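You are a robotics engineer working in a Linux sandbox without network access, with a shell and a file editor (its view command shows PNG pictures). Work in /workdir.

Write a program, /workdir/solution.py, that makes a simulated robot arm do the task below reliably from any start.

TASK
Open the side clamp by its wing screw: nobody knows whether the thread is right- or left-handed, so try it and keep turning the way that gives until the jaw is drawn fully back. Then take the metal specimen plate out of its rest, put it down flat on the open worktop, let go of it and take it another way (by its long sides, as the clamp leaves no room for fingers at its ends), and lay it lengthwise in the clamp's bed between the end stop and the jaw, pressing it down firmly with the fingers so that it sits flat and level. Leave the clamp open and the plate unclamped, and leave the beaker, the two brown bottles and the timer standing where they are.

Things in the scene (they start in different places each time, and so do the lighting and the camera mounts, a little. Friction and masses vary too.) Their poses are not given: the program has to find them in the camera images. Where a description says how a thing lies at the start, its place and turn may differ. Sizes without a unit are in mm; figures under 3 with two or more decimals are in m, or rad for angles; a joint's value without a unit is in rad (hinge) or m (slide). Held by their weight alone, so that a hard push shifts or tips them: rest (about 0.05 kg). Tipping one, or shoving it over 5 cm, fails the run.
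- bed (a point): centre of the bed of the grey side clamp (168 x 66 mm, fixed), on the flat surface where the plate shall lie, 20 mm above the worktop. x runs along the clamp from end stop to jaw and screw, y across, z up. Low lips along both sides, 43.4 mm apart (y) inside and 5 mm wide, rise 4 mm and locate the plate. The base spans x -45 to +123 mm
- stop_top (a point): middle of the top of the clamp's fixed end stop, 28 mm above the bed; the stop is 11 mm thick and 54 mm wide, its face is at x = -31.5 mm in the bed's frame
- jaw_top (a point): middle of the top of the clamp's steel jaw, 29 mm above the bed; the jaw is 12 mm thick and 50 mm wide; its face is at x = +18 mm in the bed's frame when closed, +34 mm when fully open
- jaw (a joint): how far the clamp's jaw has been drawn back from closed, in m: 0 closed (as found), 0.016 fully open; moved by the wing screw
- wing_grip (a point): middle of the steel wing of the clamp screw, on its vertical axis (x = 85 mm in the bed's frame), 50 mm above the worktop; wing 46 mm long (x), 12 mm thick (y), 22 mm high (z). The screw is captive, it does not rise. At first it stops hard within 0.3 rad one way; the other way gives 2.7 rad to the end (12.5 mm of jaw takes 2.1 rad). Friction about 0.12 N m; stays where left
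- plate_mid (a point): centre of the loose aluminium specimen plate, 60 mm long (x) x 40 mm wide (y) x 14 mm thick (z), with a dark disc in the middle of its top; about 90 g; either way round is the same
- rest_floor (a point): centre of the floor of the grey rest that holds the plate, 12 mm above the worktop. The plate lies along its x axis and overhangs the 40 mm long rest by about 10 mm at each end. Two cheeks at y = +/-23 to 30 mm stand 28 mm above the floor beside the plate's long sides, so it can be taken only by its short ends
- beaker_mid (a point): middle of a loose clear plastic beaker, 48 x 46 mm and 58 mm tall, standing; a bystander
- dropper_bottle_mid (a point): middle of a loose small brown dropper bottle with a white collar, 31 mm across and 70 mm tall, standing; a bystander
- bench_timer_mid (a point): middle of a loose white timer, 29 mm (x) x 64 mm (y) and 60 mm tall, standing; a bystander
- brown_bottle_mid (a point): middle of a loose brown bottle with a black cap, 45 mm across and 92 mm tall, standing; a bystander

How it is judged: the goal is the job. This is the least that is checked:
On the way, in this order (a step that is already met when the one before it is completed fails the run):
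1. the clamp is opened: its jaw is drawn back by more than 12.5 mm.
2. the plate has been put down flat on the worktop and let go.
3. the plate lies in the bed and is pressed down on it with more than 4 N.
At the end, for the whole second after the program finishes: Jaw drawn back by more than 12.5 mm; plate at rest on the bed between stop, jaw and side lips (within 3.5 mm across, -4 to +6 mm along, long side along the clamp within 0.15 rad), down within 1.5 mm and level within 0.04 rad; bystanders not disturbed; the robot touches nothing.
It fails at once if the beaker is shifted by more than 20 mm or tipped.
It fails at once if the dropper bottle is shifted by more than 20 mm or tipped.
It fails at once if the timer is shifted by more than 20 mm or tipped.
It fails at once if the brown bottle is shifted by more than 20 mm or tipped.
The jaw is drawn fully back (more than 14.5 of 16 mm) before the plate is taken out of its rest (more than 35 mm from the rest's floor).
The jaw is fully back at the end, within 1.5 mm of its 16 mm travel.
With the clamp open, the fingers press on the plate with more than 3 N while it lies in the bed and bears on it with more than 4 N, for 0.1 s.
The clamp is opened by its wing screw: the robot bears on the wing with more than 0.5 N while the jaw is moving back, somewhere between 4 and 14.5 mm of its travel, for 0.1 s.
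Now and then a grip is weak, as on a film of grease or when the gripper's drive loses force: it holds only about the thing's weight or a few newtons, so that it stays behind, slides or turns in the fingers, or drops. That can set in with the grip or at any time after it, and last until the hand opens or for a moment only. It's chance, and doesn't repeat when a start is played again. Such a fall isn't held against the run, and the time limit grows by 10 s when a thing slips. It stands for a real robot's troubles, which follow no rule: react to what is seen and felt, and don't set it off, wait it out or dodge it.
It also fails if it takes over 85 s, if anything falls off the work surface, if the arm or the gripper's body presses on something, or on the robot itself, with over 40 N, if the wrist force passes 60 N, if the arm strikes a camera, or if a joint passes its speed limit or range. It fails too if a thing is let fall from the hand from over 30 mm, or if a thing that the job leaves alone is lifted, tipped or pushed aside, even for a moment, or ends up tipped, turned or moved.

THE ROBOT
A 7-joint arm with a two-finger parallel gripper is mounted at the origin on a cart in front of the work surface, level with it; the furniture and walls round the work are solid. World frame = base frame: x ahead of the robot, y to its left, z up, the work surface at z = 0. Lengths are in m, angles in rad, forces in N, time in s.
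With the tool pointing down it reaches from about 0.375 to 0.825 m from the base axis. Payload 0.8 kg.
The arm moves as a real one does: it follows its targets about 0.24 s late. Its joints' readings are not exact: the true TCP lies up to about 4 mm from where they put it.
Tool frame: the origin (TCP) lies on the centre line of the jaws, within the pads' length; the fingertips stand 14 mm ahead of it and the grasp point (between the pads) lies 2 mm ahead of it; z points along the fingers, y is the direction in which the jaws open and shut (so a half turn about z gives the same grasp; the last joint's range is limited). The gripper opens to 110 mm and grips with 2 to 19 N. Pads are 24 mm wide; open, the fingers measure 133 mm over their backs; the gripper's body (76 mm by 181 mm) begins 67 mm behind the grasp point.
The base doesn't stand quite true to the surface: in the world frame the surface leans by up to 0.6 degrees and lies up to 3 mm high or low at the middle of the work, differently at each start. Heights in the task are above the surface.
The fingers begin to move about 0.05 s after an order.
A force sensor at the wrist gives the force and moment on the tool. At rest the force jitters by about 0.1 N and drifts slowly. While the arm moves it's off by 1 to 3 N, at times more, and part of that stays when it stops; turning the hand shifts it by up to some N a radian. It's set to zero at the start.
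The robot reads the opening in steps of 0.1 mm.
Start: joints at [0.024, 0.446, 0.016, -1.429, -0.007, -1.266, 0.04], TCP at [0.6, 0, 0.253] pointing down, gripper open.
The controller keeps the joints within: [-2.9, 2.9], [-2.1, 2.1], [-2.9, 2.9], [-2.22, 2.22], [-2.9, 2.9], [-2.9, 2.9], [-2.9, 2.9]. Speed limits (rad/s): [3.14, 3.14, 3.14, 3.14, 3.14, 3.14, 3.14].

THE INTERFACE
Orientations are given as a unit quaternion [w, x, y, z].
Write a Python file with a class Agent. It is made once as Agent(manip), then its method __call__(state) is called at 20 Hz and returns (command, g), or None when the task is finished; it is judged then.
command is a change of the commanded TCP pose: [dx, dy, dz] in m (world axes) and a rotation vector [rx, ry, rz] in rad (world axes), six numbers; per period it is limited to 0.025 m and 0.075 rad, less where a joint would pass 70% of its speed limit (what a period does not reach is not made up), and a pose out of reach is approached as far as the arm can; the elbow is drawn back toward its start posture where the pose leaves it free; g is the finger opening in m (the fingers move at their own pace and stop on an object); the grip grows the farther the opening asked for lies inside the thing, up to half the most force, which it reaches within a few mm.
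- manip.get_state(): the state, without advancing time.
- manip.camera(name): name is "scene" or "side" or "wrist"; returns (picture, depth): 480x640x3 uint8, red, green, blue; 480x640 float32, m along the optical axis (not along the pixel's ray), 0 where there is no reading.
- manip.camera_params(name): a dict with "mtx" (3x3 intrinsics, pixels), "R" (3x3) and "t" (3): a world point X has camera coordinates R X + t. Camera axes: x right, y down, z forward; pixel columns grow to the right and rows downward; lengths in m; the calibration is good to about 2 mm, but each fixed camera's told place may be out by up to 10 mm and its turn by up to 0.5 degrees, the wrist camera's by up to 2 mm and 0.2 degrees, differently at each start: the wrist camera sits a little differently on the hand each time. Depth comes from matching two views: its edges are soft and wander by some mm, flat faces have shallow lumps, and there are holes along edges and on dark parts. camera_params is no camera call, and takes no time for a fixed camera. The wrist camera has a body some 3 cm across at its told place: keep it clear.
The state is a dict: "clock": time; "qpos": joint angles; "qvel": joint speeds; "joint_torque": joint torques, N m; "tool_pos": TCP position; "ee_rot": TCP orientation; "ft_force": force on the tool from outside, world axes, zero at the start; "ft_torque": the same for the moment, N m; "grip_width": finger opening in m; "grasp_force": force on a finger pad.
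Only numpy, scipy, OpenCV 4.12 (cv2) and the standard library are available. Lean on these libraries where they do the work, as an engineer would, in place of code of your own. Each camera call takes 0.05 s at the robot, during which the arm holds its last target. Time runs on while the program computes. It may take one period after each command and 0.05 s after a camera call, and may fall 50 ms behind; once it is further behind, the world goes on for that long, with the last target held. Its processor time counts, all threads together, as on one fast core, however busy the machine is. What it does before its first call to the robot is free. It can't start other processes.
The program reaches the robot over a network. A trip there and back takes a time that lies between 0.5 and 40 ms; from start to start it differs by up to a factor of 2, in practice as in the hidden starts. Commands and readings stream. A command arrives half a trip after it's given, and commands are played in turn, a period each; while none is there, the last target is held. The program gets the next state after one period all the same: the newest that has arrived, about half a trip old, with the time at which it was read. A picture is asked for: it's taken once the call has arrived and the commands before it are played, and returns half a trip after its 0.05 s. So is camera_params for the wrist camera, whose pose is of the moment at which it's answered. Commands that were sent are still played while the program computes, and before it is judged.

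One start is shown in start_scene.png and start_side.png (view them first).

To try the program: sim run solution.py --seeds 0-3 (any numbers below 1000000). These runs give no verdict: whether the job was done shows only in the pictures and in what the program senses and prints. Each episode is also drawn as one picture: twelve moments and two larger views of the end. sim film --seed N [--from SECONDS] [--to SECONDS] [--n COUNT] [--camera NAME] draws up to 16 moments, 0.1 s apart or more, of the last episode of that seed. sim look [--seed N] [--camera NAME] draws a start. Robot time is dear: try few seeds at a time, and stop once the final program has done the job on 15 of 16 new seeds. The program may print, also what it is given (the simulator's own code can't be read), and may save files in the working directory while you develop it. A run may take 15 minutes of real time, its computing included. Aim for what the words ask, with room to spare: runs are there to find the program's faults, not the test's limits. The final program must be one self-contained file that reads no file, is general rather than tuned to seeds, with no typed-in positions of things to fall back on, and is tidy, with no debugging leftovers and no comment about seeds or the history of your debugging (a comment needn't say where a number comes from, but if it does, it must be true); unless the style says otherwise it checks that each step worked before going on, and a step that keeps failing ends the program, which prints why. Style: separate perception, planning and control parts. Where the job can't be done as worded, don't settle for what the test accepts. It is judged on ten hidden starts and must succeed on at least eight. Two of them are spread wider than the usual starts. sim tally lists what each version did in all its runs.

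View /workdir/start_scene.png

View /workdir/start_side.png

```bash
cd /workdir; ls -la; sim --help; sim run --help; sim film --help; sim look --help; nproc; python3 -c "import sys; print(sys.version)"; pip list 2>/dev/null
```

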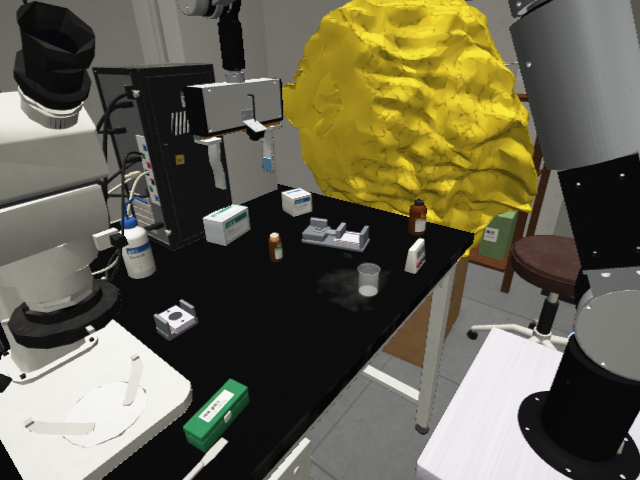

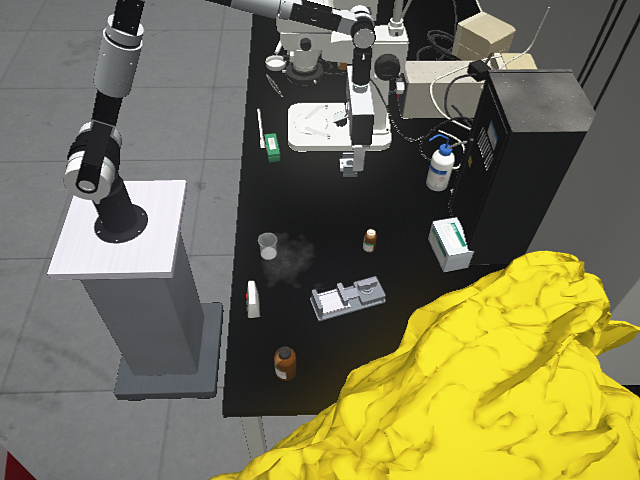

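```text
total 784
drwxr-xr-x  3 agent agent   4096 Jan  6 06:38 .
drwxr-xr-x 23 root  root    4096 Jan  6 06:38 ..
drwxr-xr-x  2 agent agent   4096 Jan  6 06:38 pics
-rw-r--r--  1 agent agent 379761 Jan  1  1970 start_scene.png
-rw-r--r--  1 agent agent 408480 Jan  1  1970 start_side.png
usage: sim [-h] {run,look,film,tally} ...

positional arguments:
  {run,look,film,tally}

options:
  -h, --help            show this help message and exit
usage: sim run [-h] [--seeds SEEDS] [--film] program

positional arguments:
  program

options:
  -h, --help     show this help message and exit
  --seeds SEEDS
  --film
usage: sim film [-h] [--seed SEED] [--from START] [--to STOP] [--n N]
                [--camera CAMERA]

options:
  -h, --help       show this help message and exit
  --seed SEED
  --from START
  --to STOP
  --n N
  --camera CAMERA
usage: sim look [-h] [--seed SEED] [--camera CAMERA]

options:
  -h, --help       show this help message and exit
  --seed SEED
  --camera CAMERA
4
3.13.15 (main, Aug  5 2026, 12:25:43) [GCC 15.3.0]
```

```bash
cd /workdir; python3 -c "import numpy, scipy, cv2; print(numpy.__version__, scipy.__version__, cv2.__version__)"; python3 -c "import matplotlib"; for s in 1 2 3 4 5 6; do sim look --seed $s --camera side; done; sim look --seed 1 --camera wrist; ls pics; sim tally
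```

```text
2.3.5 1.16.1 4.12.0
picture: /workdir/pics/look_1.png
picture: /workdir/pics/look_2.png
picture: /workdir/pics/look_3.png
picture: /workdir/pics/look_4.png
picture: /workdir/pics/look_5.png
picture: /workdir/pics/look_6.png
picture: /workdir/pics/look_7.png
look_1.png
look_2.png
look_3.png
look_4.png
look_5.png
look_6.png
look_7.png
no runs yet
Traceback (most recent call last):
  File "<string>", line 1, in <module>
    import matplotlib
ModuleNotFoundError: No module named 'matplotlib'
```

```bash
cd /workdir; python3 -c "
import cv2,numpy as np
I=[cv2.imread(f'pics/look_{i}.png') for i in range(1,7)]
print(I[0].shape)
cv2.imwrite('m.png',np.vstack([np.hstack(I[:3]),np.hstack(I[3:])]))"
```

View /workdir/m.png

View /workdir/pics/look_7.png

```text
(480, 640, 3)
```

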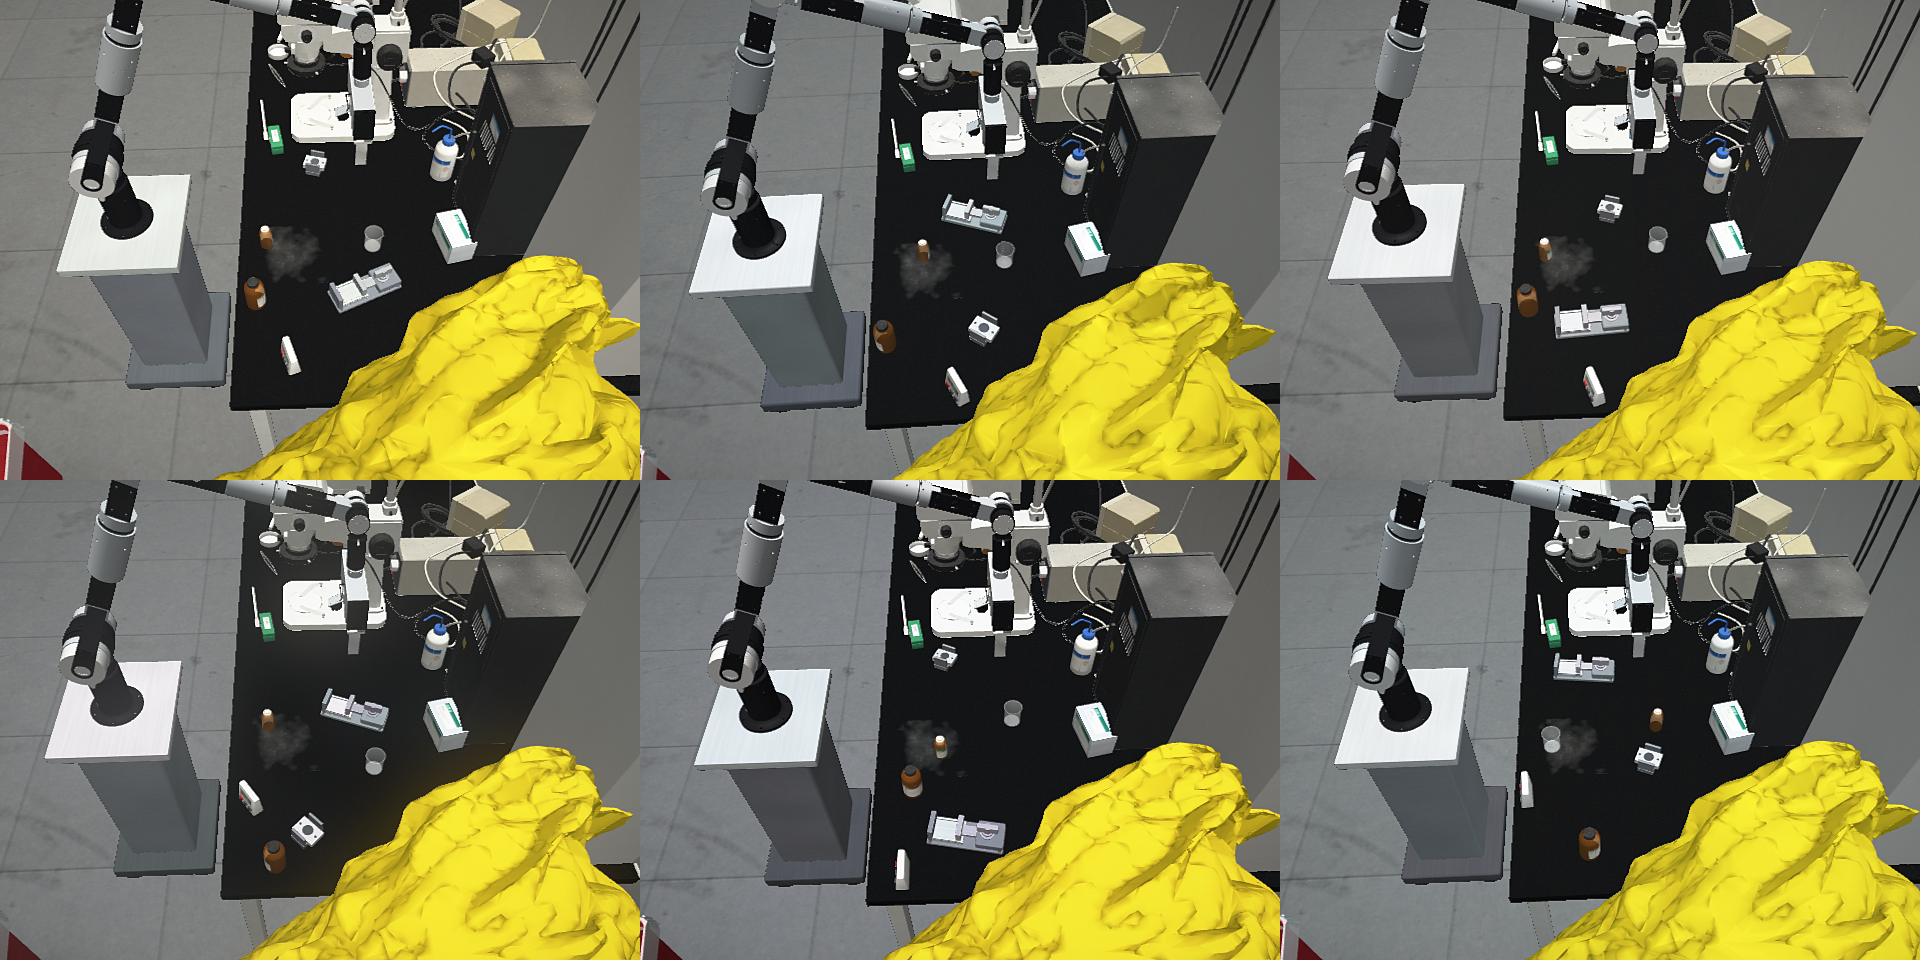

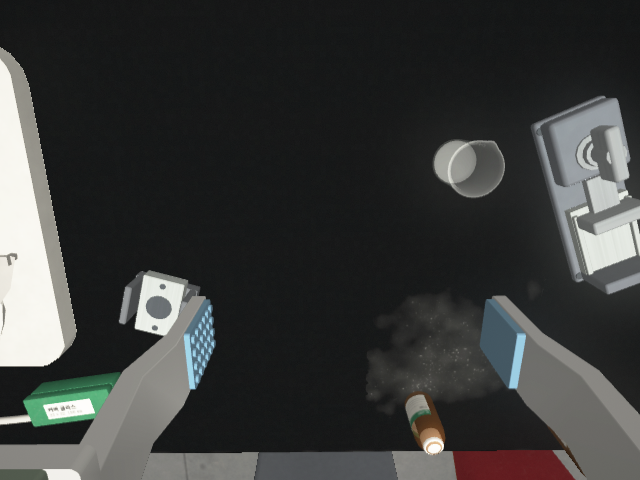

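```bash
cd /workdir; mkdir -p data; cat > cap.py <<'E'
import numpy as np, pickle, time, os
class Agent:
    def __init__(s, m):
        s.m=m; s.n=0
    def __call__(s, st):
        s.n+=1
        if s.n<3: return np.zeros(6),0.11
        d={'st':st}
        for c in ('scene','side','wrist'):
            d[c]=(*s.m.camera(c), s.m.camera_params(c))
            print(c,d[c][2], s.m.get_state()['clock'])
        print(st)
        k=len([f for f in os.listdir('/workdir/data') if f.startswith('cap')])
        pickle.dump(d,open(f'/workdir/data/cap{k}_{os.getpid()}.pkl','wb'))
        return None
E
sim run cap.py --seeds 1-2; ls data pics
```

```text
seed 1: ran (1.64 s)
  peaks (forces smoothed over 0.04 s; joint_speed as a share of its limit): {'wrist_N': 0.01, 'joint_speed': 0.0}
  printed:
    scene {'mtx': array([[378.29492365,   0.        , 320.8016639 ],
           [  0.        , 378.29492365, 239.37521466],
           [  0.        ,   0.        ,   1.        ]]), 'R': array([[-7.71922525e-01, -6.35716341e-01,  5.90203366e-04],
           [-3.03859541e-01,  3.68147536e-01, -8.78713133e-01],
           [ 5.58395016e-01, -6.78477800e-01, -4.77349852e-01]]), 't': array([0.34485067, 0.24728472, 0.49378499])} 0.175
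    side {'mtx': array([[545.20509104,   0.        , 318.70936875],
           [  0.        , 545.20509104, 244.43033033],
           [  0.        ,   0.        ,   1.        ]]), 'R': array([[ 0.99901046, -0.04105252, -0.01711088],
           [-0.04319503, -0.80390543, -0.59318652],
           [ 0.01059627,  0.59333864, -0.8048832 ]]), 't': array([-0.51069075, -0.0701925 ,  1.44597079])} 0.2417
    wrist {'mtx': array([[412.62549429,   0.        , 318.4433274 ],
           [  0.        , 412.62549429, 238.68109812],
           [  0.        ,   0.        ,   1.        ]]), 'R': array([[ 4.86895215e-05, -9.99999991e-01, -1.27179263e-04],
           [-9.51974706e-01, -8.52905168e-05,  3.06176669e-01],
           [-3.06176677e-01,  1.06163846e-04, -9.51974701e-01]]), 't': array([0.01314761, 0.53134338, 0.57942078])} 0.3333
    {'clock': 0.0917, 'qpos': array([ 0.02420163,  0.44683942,  0.0156648 , -1.43010452, -0.0068209 ,
           -1.26620428,  0.04039855]), 'qvel': array([ 2.16705716e-04,  1.52104578e-04,  2.61486298e-04, -1.59033588e-05,
            5.59603594e-04, -7.33817346e-04, -8.93036056e-04]), 'joint_torque': array([-2.04272292e-02, -1.68260977e+01, -5.33925672e-01,  6.96927106e+00,
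           -3.30480215e-01,  1.74154578e-02,  7.29346784e-04]), 'tool_pos': array([5.99668671e-01, 7.53100292e-05, 2.51760632e-01]), 'ee_rot': array([-1.02076940e-04,  9.99999710e-01, -7.15306731e-06, -7.54999817e-04]), 'ft_force': array([ 0.06520365, -0.11676568, -0.05133799]), 'ft_torque': array([ 0.00244491, -0.00072669,  0.00217955]), 'grasp_force': 0.0, 'grip_width': 0.10988}
seed 2: ran (1.67 s)
  peaks (forces smoothed over 0.04 s; joint_speed as a share of its limit): {'wrist_N': 0.11, 'joint_speed': 0.0}
  printed:
    scene {'mtx': array([[378.29492365,   0.        , 320.8016639 ],
           [  0.        , 378.29492365, 239.37521466],
           [  0.        ,   0.        ,   1.        ]]), 'R': array([[-0.78187254, -0.62341221, -0.00570525],
           [-0.29711683,  0.38065264, -0.87568554],
           [ 0.54808478, -0.68297934, -0.48284811]]), 't': array([0.30799291, 0.24328418, 0.50333692])} 0.1667
    side {'mtx': array([[545.20509104,   0.        , 318.70936875],
           [  0.        , 545.20509104, 244.43033033],
           [  0.        ,   0.        ,   1.        ]]), 'R': array([[ 0.99830042, -0.057975  , -0.00592991],
           [-0.04862841, -0.77260945, -0.63301652],
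           [ 0.03211763,  0.63222902, -0.77411558]]), 't': array([-0.53434081, -0.00953756,  1.43597586])} 0.2417
    wrist {'mtx': array([[412.62549429,   0.        , 318.4433274 ],
           [  0.        , 412.62549429, 238.68109812],
           [  0.        ,   0.        ,   1.        ]]), 'R': array([[ 6.30111873e-05, -9.99999989e-01, -1.35851672e-04],
           [-9.51979281e-01, -1.01578025e-04,  3.06162438e-01],
           [-3.06162449e-01,  1.10036318e-04, -9.51979276e-01]]), 't': array([0.01315281, 0.5313557 , 0.57941681])} 0.35
    {'clock': 0.0833, 'qpos': array([ 0.02421044,  0.44684156,  0.01567063, -1.43009263, -0.00681792,
           -1.26620003,  0.04039992]), 'qvel': array([-2.11294905e-04,  2.56134458e-05,  3.80829656e-04, -4.76968223e-04,
           -4.62071646e-04,  3.76406127e-04,  1.81084622e-04]), 'joint_torque': array([-1.09941074e-01, -2.14002877e+01, -6.14744297e-01,  9.13104380e+00,
           -3.40203502e-01, -1.76803168e-04,  3.40000828e-03]), 'tool_pos': array([5.99674918e-01, 8.46730759e-05, 2.51763759e-01]), 'ee_rot': array([-1.05037118e-04,  9.99999715e-01, -1.29462040e-06, -7.48091911e-04]), 'ft_force': array([ 0.14097451, -0.0652698 , -0.13922638]), 'ft_torque': array([-0.00420935,  0.00822949, -0.00035613]), 'grasp_force': 0.0, 'grip_width': 0.10988}
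seed 1 drawn, picture: /workdir/pics/film_2_1.png
seed 2 drawn, picture: /workdir/pics/film_2_2.png
2 run
data:
cap0_986.pkl
cap1_985.pkl

pics:
film_2_1.png
film_2_2.png
look_1.png
look_2.png
look_3.png
look_4.png
look_5.png
look_6.png
look_7.png
```

```bash
cd /workdir; cat > vz.py <<'E'
import numpy as np, cv2, pickle
from scipy.spatial.transform import Rotation as Rot
def cloud(dep,p):
    K,R,t=p['mtx'],p['R'],p['t']
    v,u=np.mgrid[:480,:640]
    c=np.stack([(u-K[0,2])/K[0,0]*dep,(v-K[1,2])/K[1,1]*dep,dep],-1)
    return (c-t)@R
def zimg(dep,p,lo=-0.02,hi=0.1):
    P=cloud(dep,p); z=np.clip((P[...,2]-lo)/(hi-lo),0,1)
    im=cv2.applyColorMap((z*255).astype(np.uint8),cv2.COLORMAP_TURBO); im[dep==0]=0
    return im
E
python3 -c "
from vz import *
import glob
d=pickle.load(open(sorted(glob.glob('data/cap*'))[0],'rb'))
rows=[np.hstack([d[c][0][...,::-1] for c in ('scene','side','wrist')]),np.hstack([zimg(*d[c][1:]) for c in ('scene','side','wrist')])]
cv2.imwrite('m.png',np.vstack(rows))
for c in ('scene','side','wrist'):
  p=d[c][2];print(c,-p['R'].T@p['t'])
"
```

View /workdir/m.png

```text
scene [0.03722372 0.4431685  0.45783289]
side [ 0.48684872 -0.94621283  1.10240526]
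wrist [0.68323446 0.01314303 0.38891343]
```

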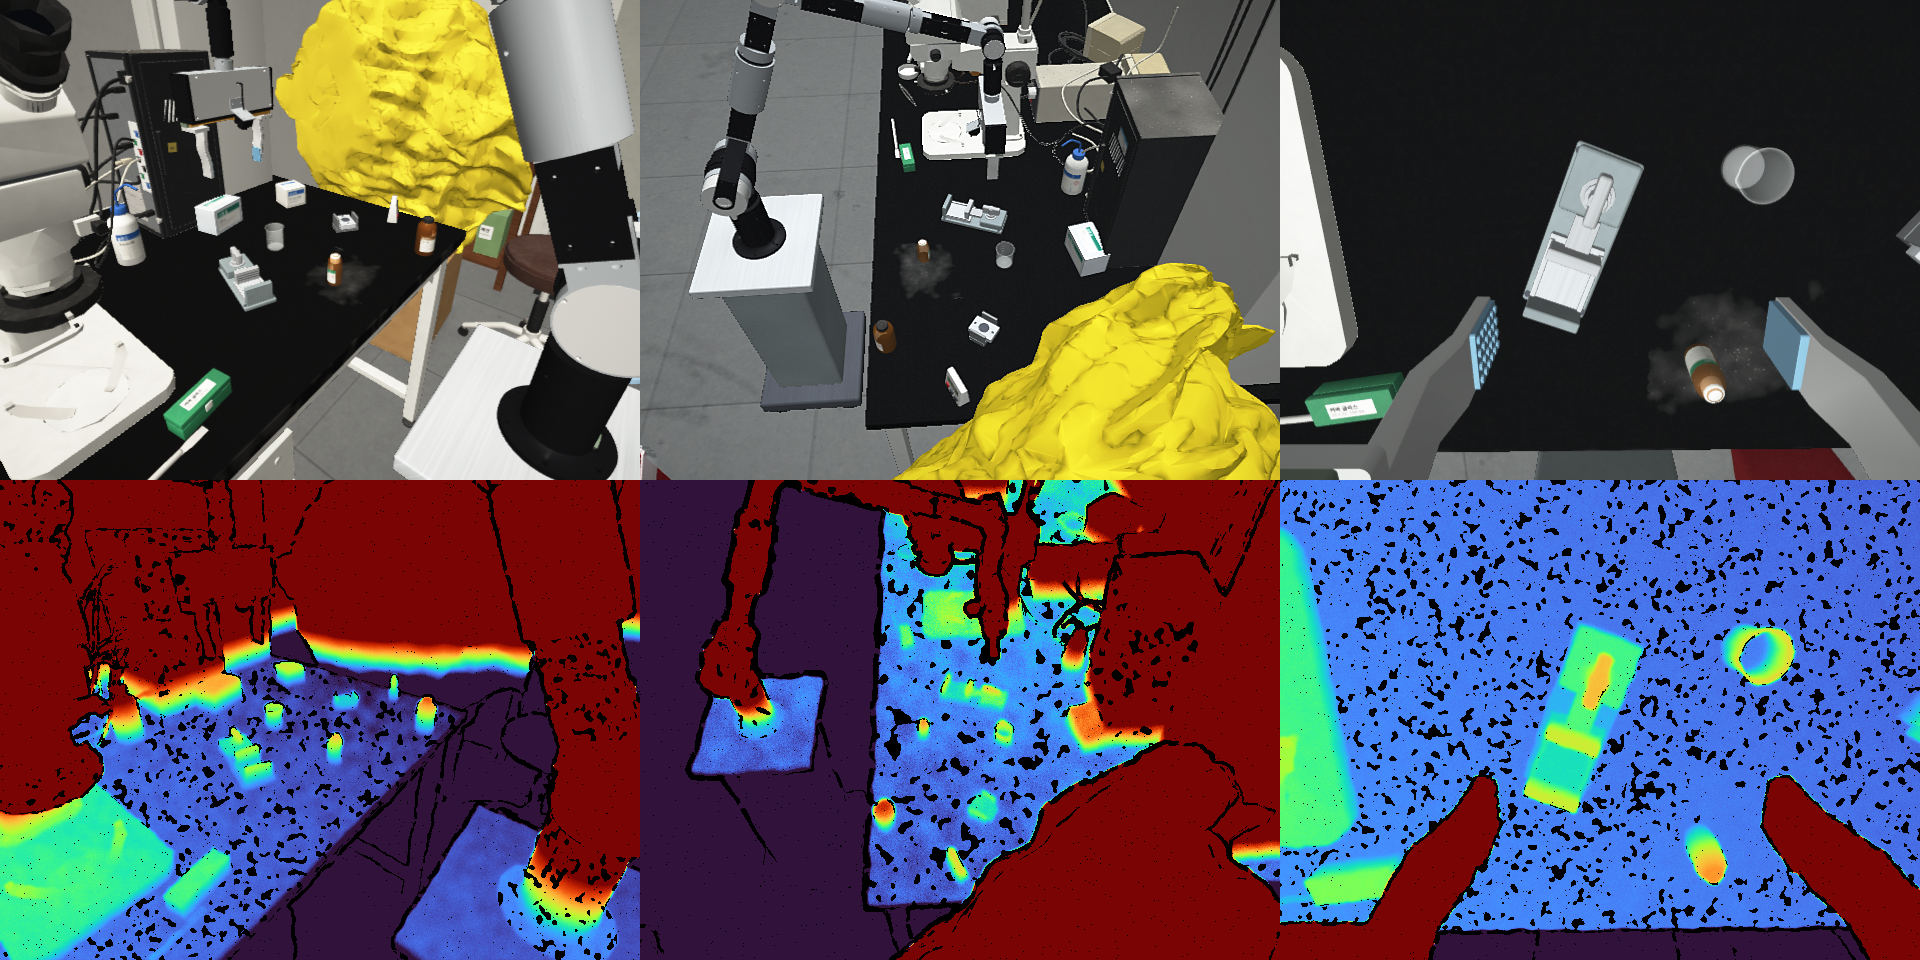

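```bash
cd /workdir; cat > cap2.py <<'E'
import numpy as np, pickle, os
from scipy.spatial.transform import Rotation as Rot
def down(yaw): return Rot.from_euler('z',yaw)*Rot.from_euler('x',np.pi)
class Agent:
    def __init__(s, m):
        s.m=m; s.gen=None; s.g=0.11; s.log=[]; s.fr=[]
    def __call__(s, st):
        s.st=st
        if s.gen is None:
            s.p=np.array([0.6,0,0.253]); s.yaw=0.; s.gen=s.run()
        try: c=next(s.gen)
        except StopIteration:
            pickle.dump((s.log,s.fr),open('/workdir/data/exp2.pkl','wb')); return None
        s.log.append((st,s.p.copy(),s.yaw,s.g))
        return c,s.g
    def move(s,p,yaw,T):
        p0,y0=s.p.copy(),s.yaw; n=int(T*20)
        for i in range(1,n+1):
            a=i/n; a=a*a*(3-2*a)
            q=p0+a*(np.array(p)-p0); y=y0+a*(yaw-y0)
            c=np.r_[q-s.p,0,0,y-s.yaw]; s.p=q; s.yaw=y
            yield c
    def wait(s,T):
        for i in range(int(T*20)): yield np.zeros(6)
    def snap(s):
        s.fr.append((*s.m.camera('wrist'),s.m.camera_params('wrist'),s.st))
    def run(s):
        yield from s.wait(.2); s.snap()
        yield from s.move([.55,-.22,.28],0,1.2); yield from s.wait(1); s.snap()
        for p,y in (([.55,.05,.16],-.3),([.53,.06,.11],-.3),([.58,.03,.11],-.3),([.58,.03,.11],1.27),([.56,.03,.11],2.6),([.56,.03,.11],-1.87)):
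            yield from s.move(p,y,max(1.2,abs(y-s.yaw)*1.1)); yield from s.wait(1); s.snap()
        yield from s.move([.56,-.1,.2],0,2.2)
        yield from s.move([.55,-.28,.15],0,1.5); yield from s.wait(1); s.snap()
        yield from s.move([.55,-.28,.11],1,1.5); yield from s.wait(1); s.snap()
        s.g=0.0; yield from s.wait(2); s.snap()
        s.g=0.04; yield from s.wait(1); s.snap()
E
python3 -c "
from vz import *
import glob
d=pickle.load(open(sorted(glob.glob('data/cap*'))[0],'rb'))
P=cloud(*d['wrist'][1:]);print(P[190,322],P[280,283],P[160,330]);P=cloud(*d['side'][1:]);print(P[327,343])
"
```

```text
[0.61849702 0.01030518 0.05892811] [0.52178244 0.04772467 0.01843061] [0.63879428 0.00320257 0.0286511 ]
[ 0.57297677 -0.30845329  0.01974939]
```

```bash
cd /workdir; sed -i 's/\[.55,.05,.16\],-.3),(\[.53,.06,.11\],-.3),(\[.58,.03,.11\],-.3),(\[.58,.03,.11\],1.27),(\[.56,.03,.11\],2.6),(\[.56,.03,.11\],-1.87)/[.53,.045,.16],-.33),([.51,.05,.10],-.33),([.59,.02,.11],-.33),([.56,.03,.11],1.24),([.56,.03,.11],2.6),([.56,.03,.11],-1.9)/; s/\[.55,-.28,/[.56,-.30,/g' cap2.py; sim run cap2.py --seeds 2; python3 -c "
from vz import *
log,fr=pickle.load(open('data/exp2.pkl','rb'))
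I=[f[0][...,::-1] for f in fr]; Z=[zimg(f[1],f[2],-.005,.07) for f in fr]
print(len(I))
cv2.imwrite('m.png',np.vstack([np.hstack(I[i:i+3]) for i in (0,3,6,9)]))
cv2.imwrite('m2.png',np.vstack([np.hstack(Z[i:i+3]) for i in (0,3,6,9)]))
"
```

View /workdir/m.png

View /workdir/m2.png

```text
seed 2: ran (33.01 s, 0.07 s of it while the program computed)
  peaks (forces smoothed over 0.04 s; joint_speed as a share of its limit): {'wrist_N': 0.76, 'joint_speed': 0.42}
seed 2 drawn, picture: /workdir/pics/film_3_2.png
1 run
12
```

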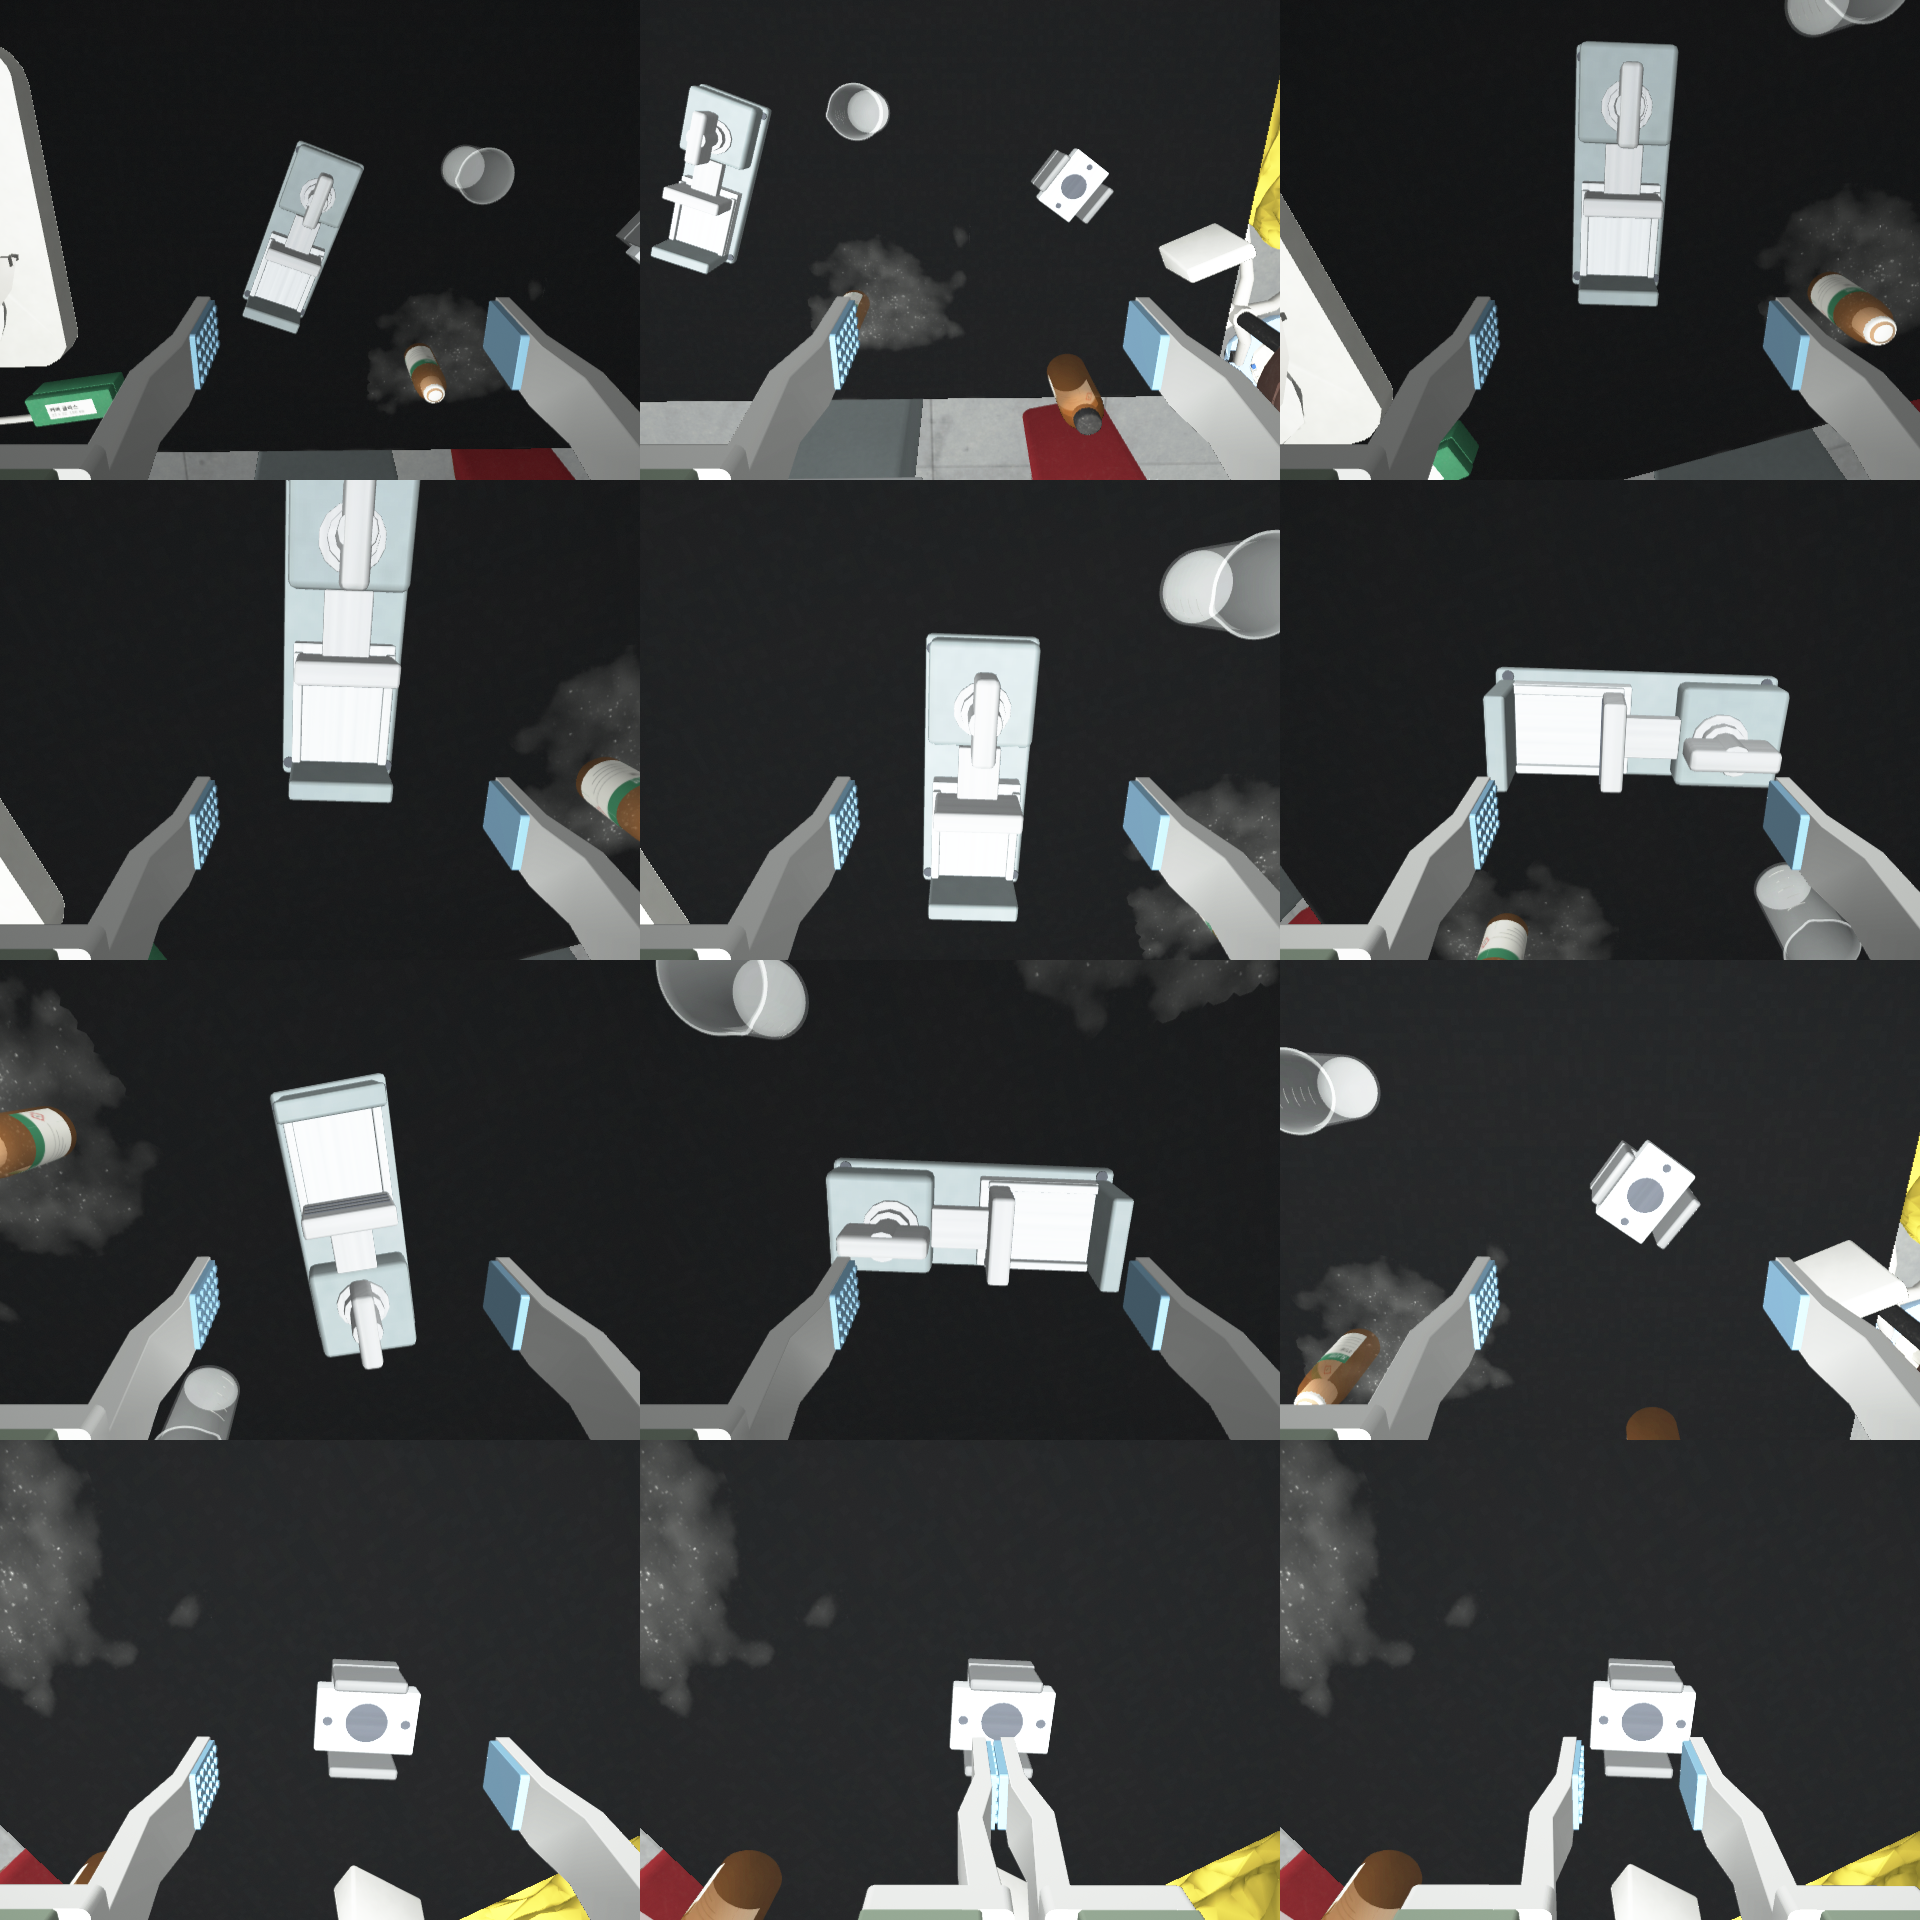

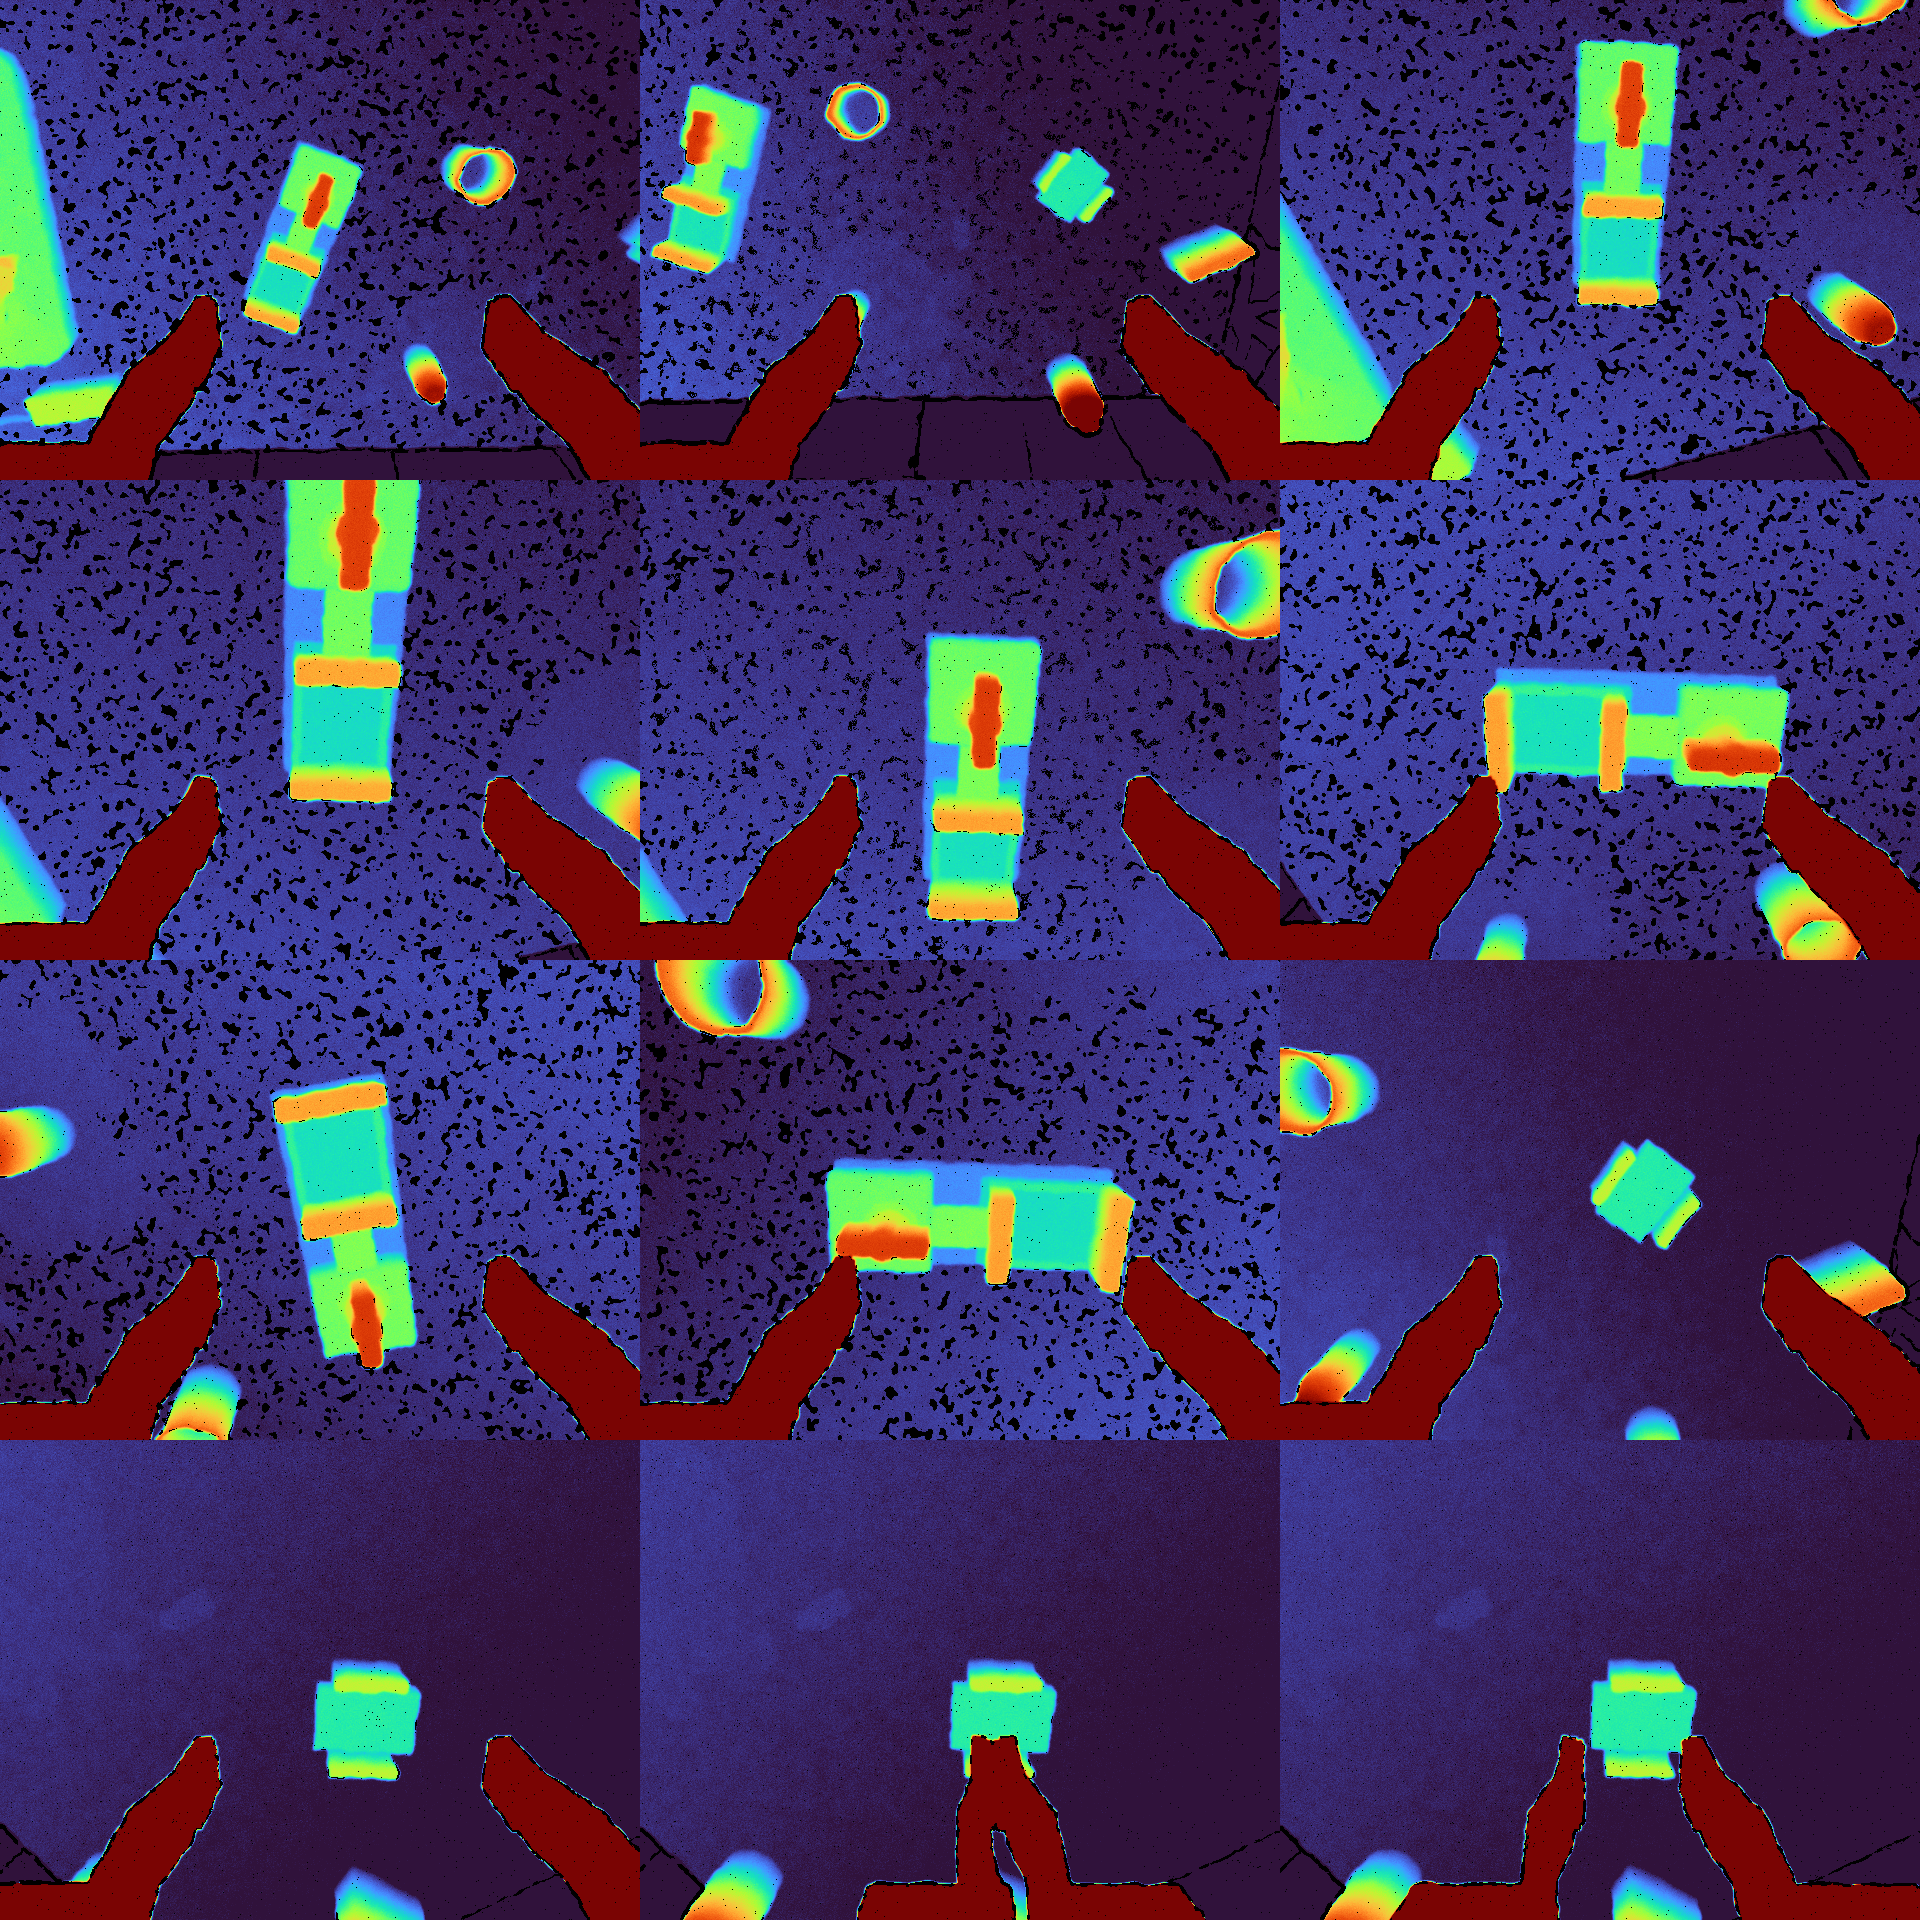

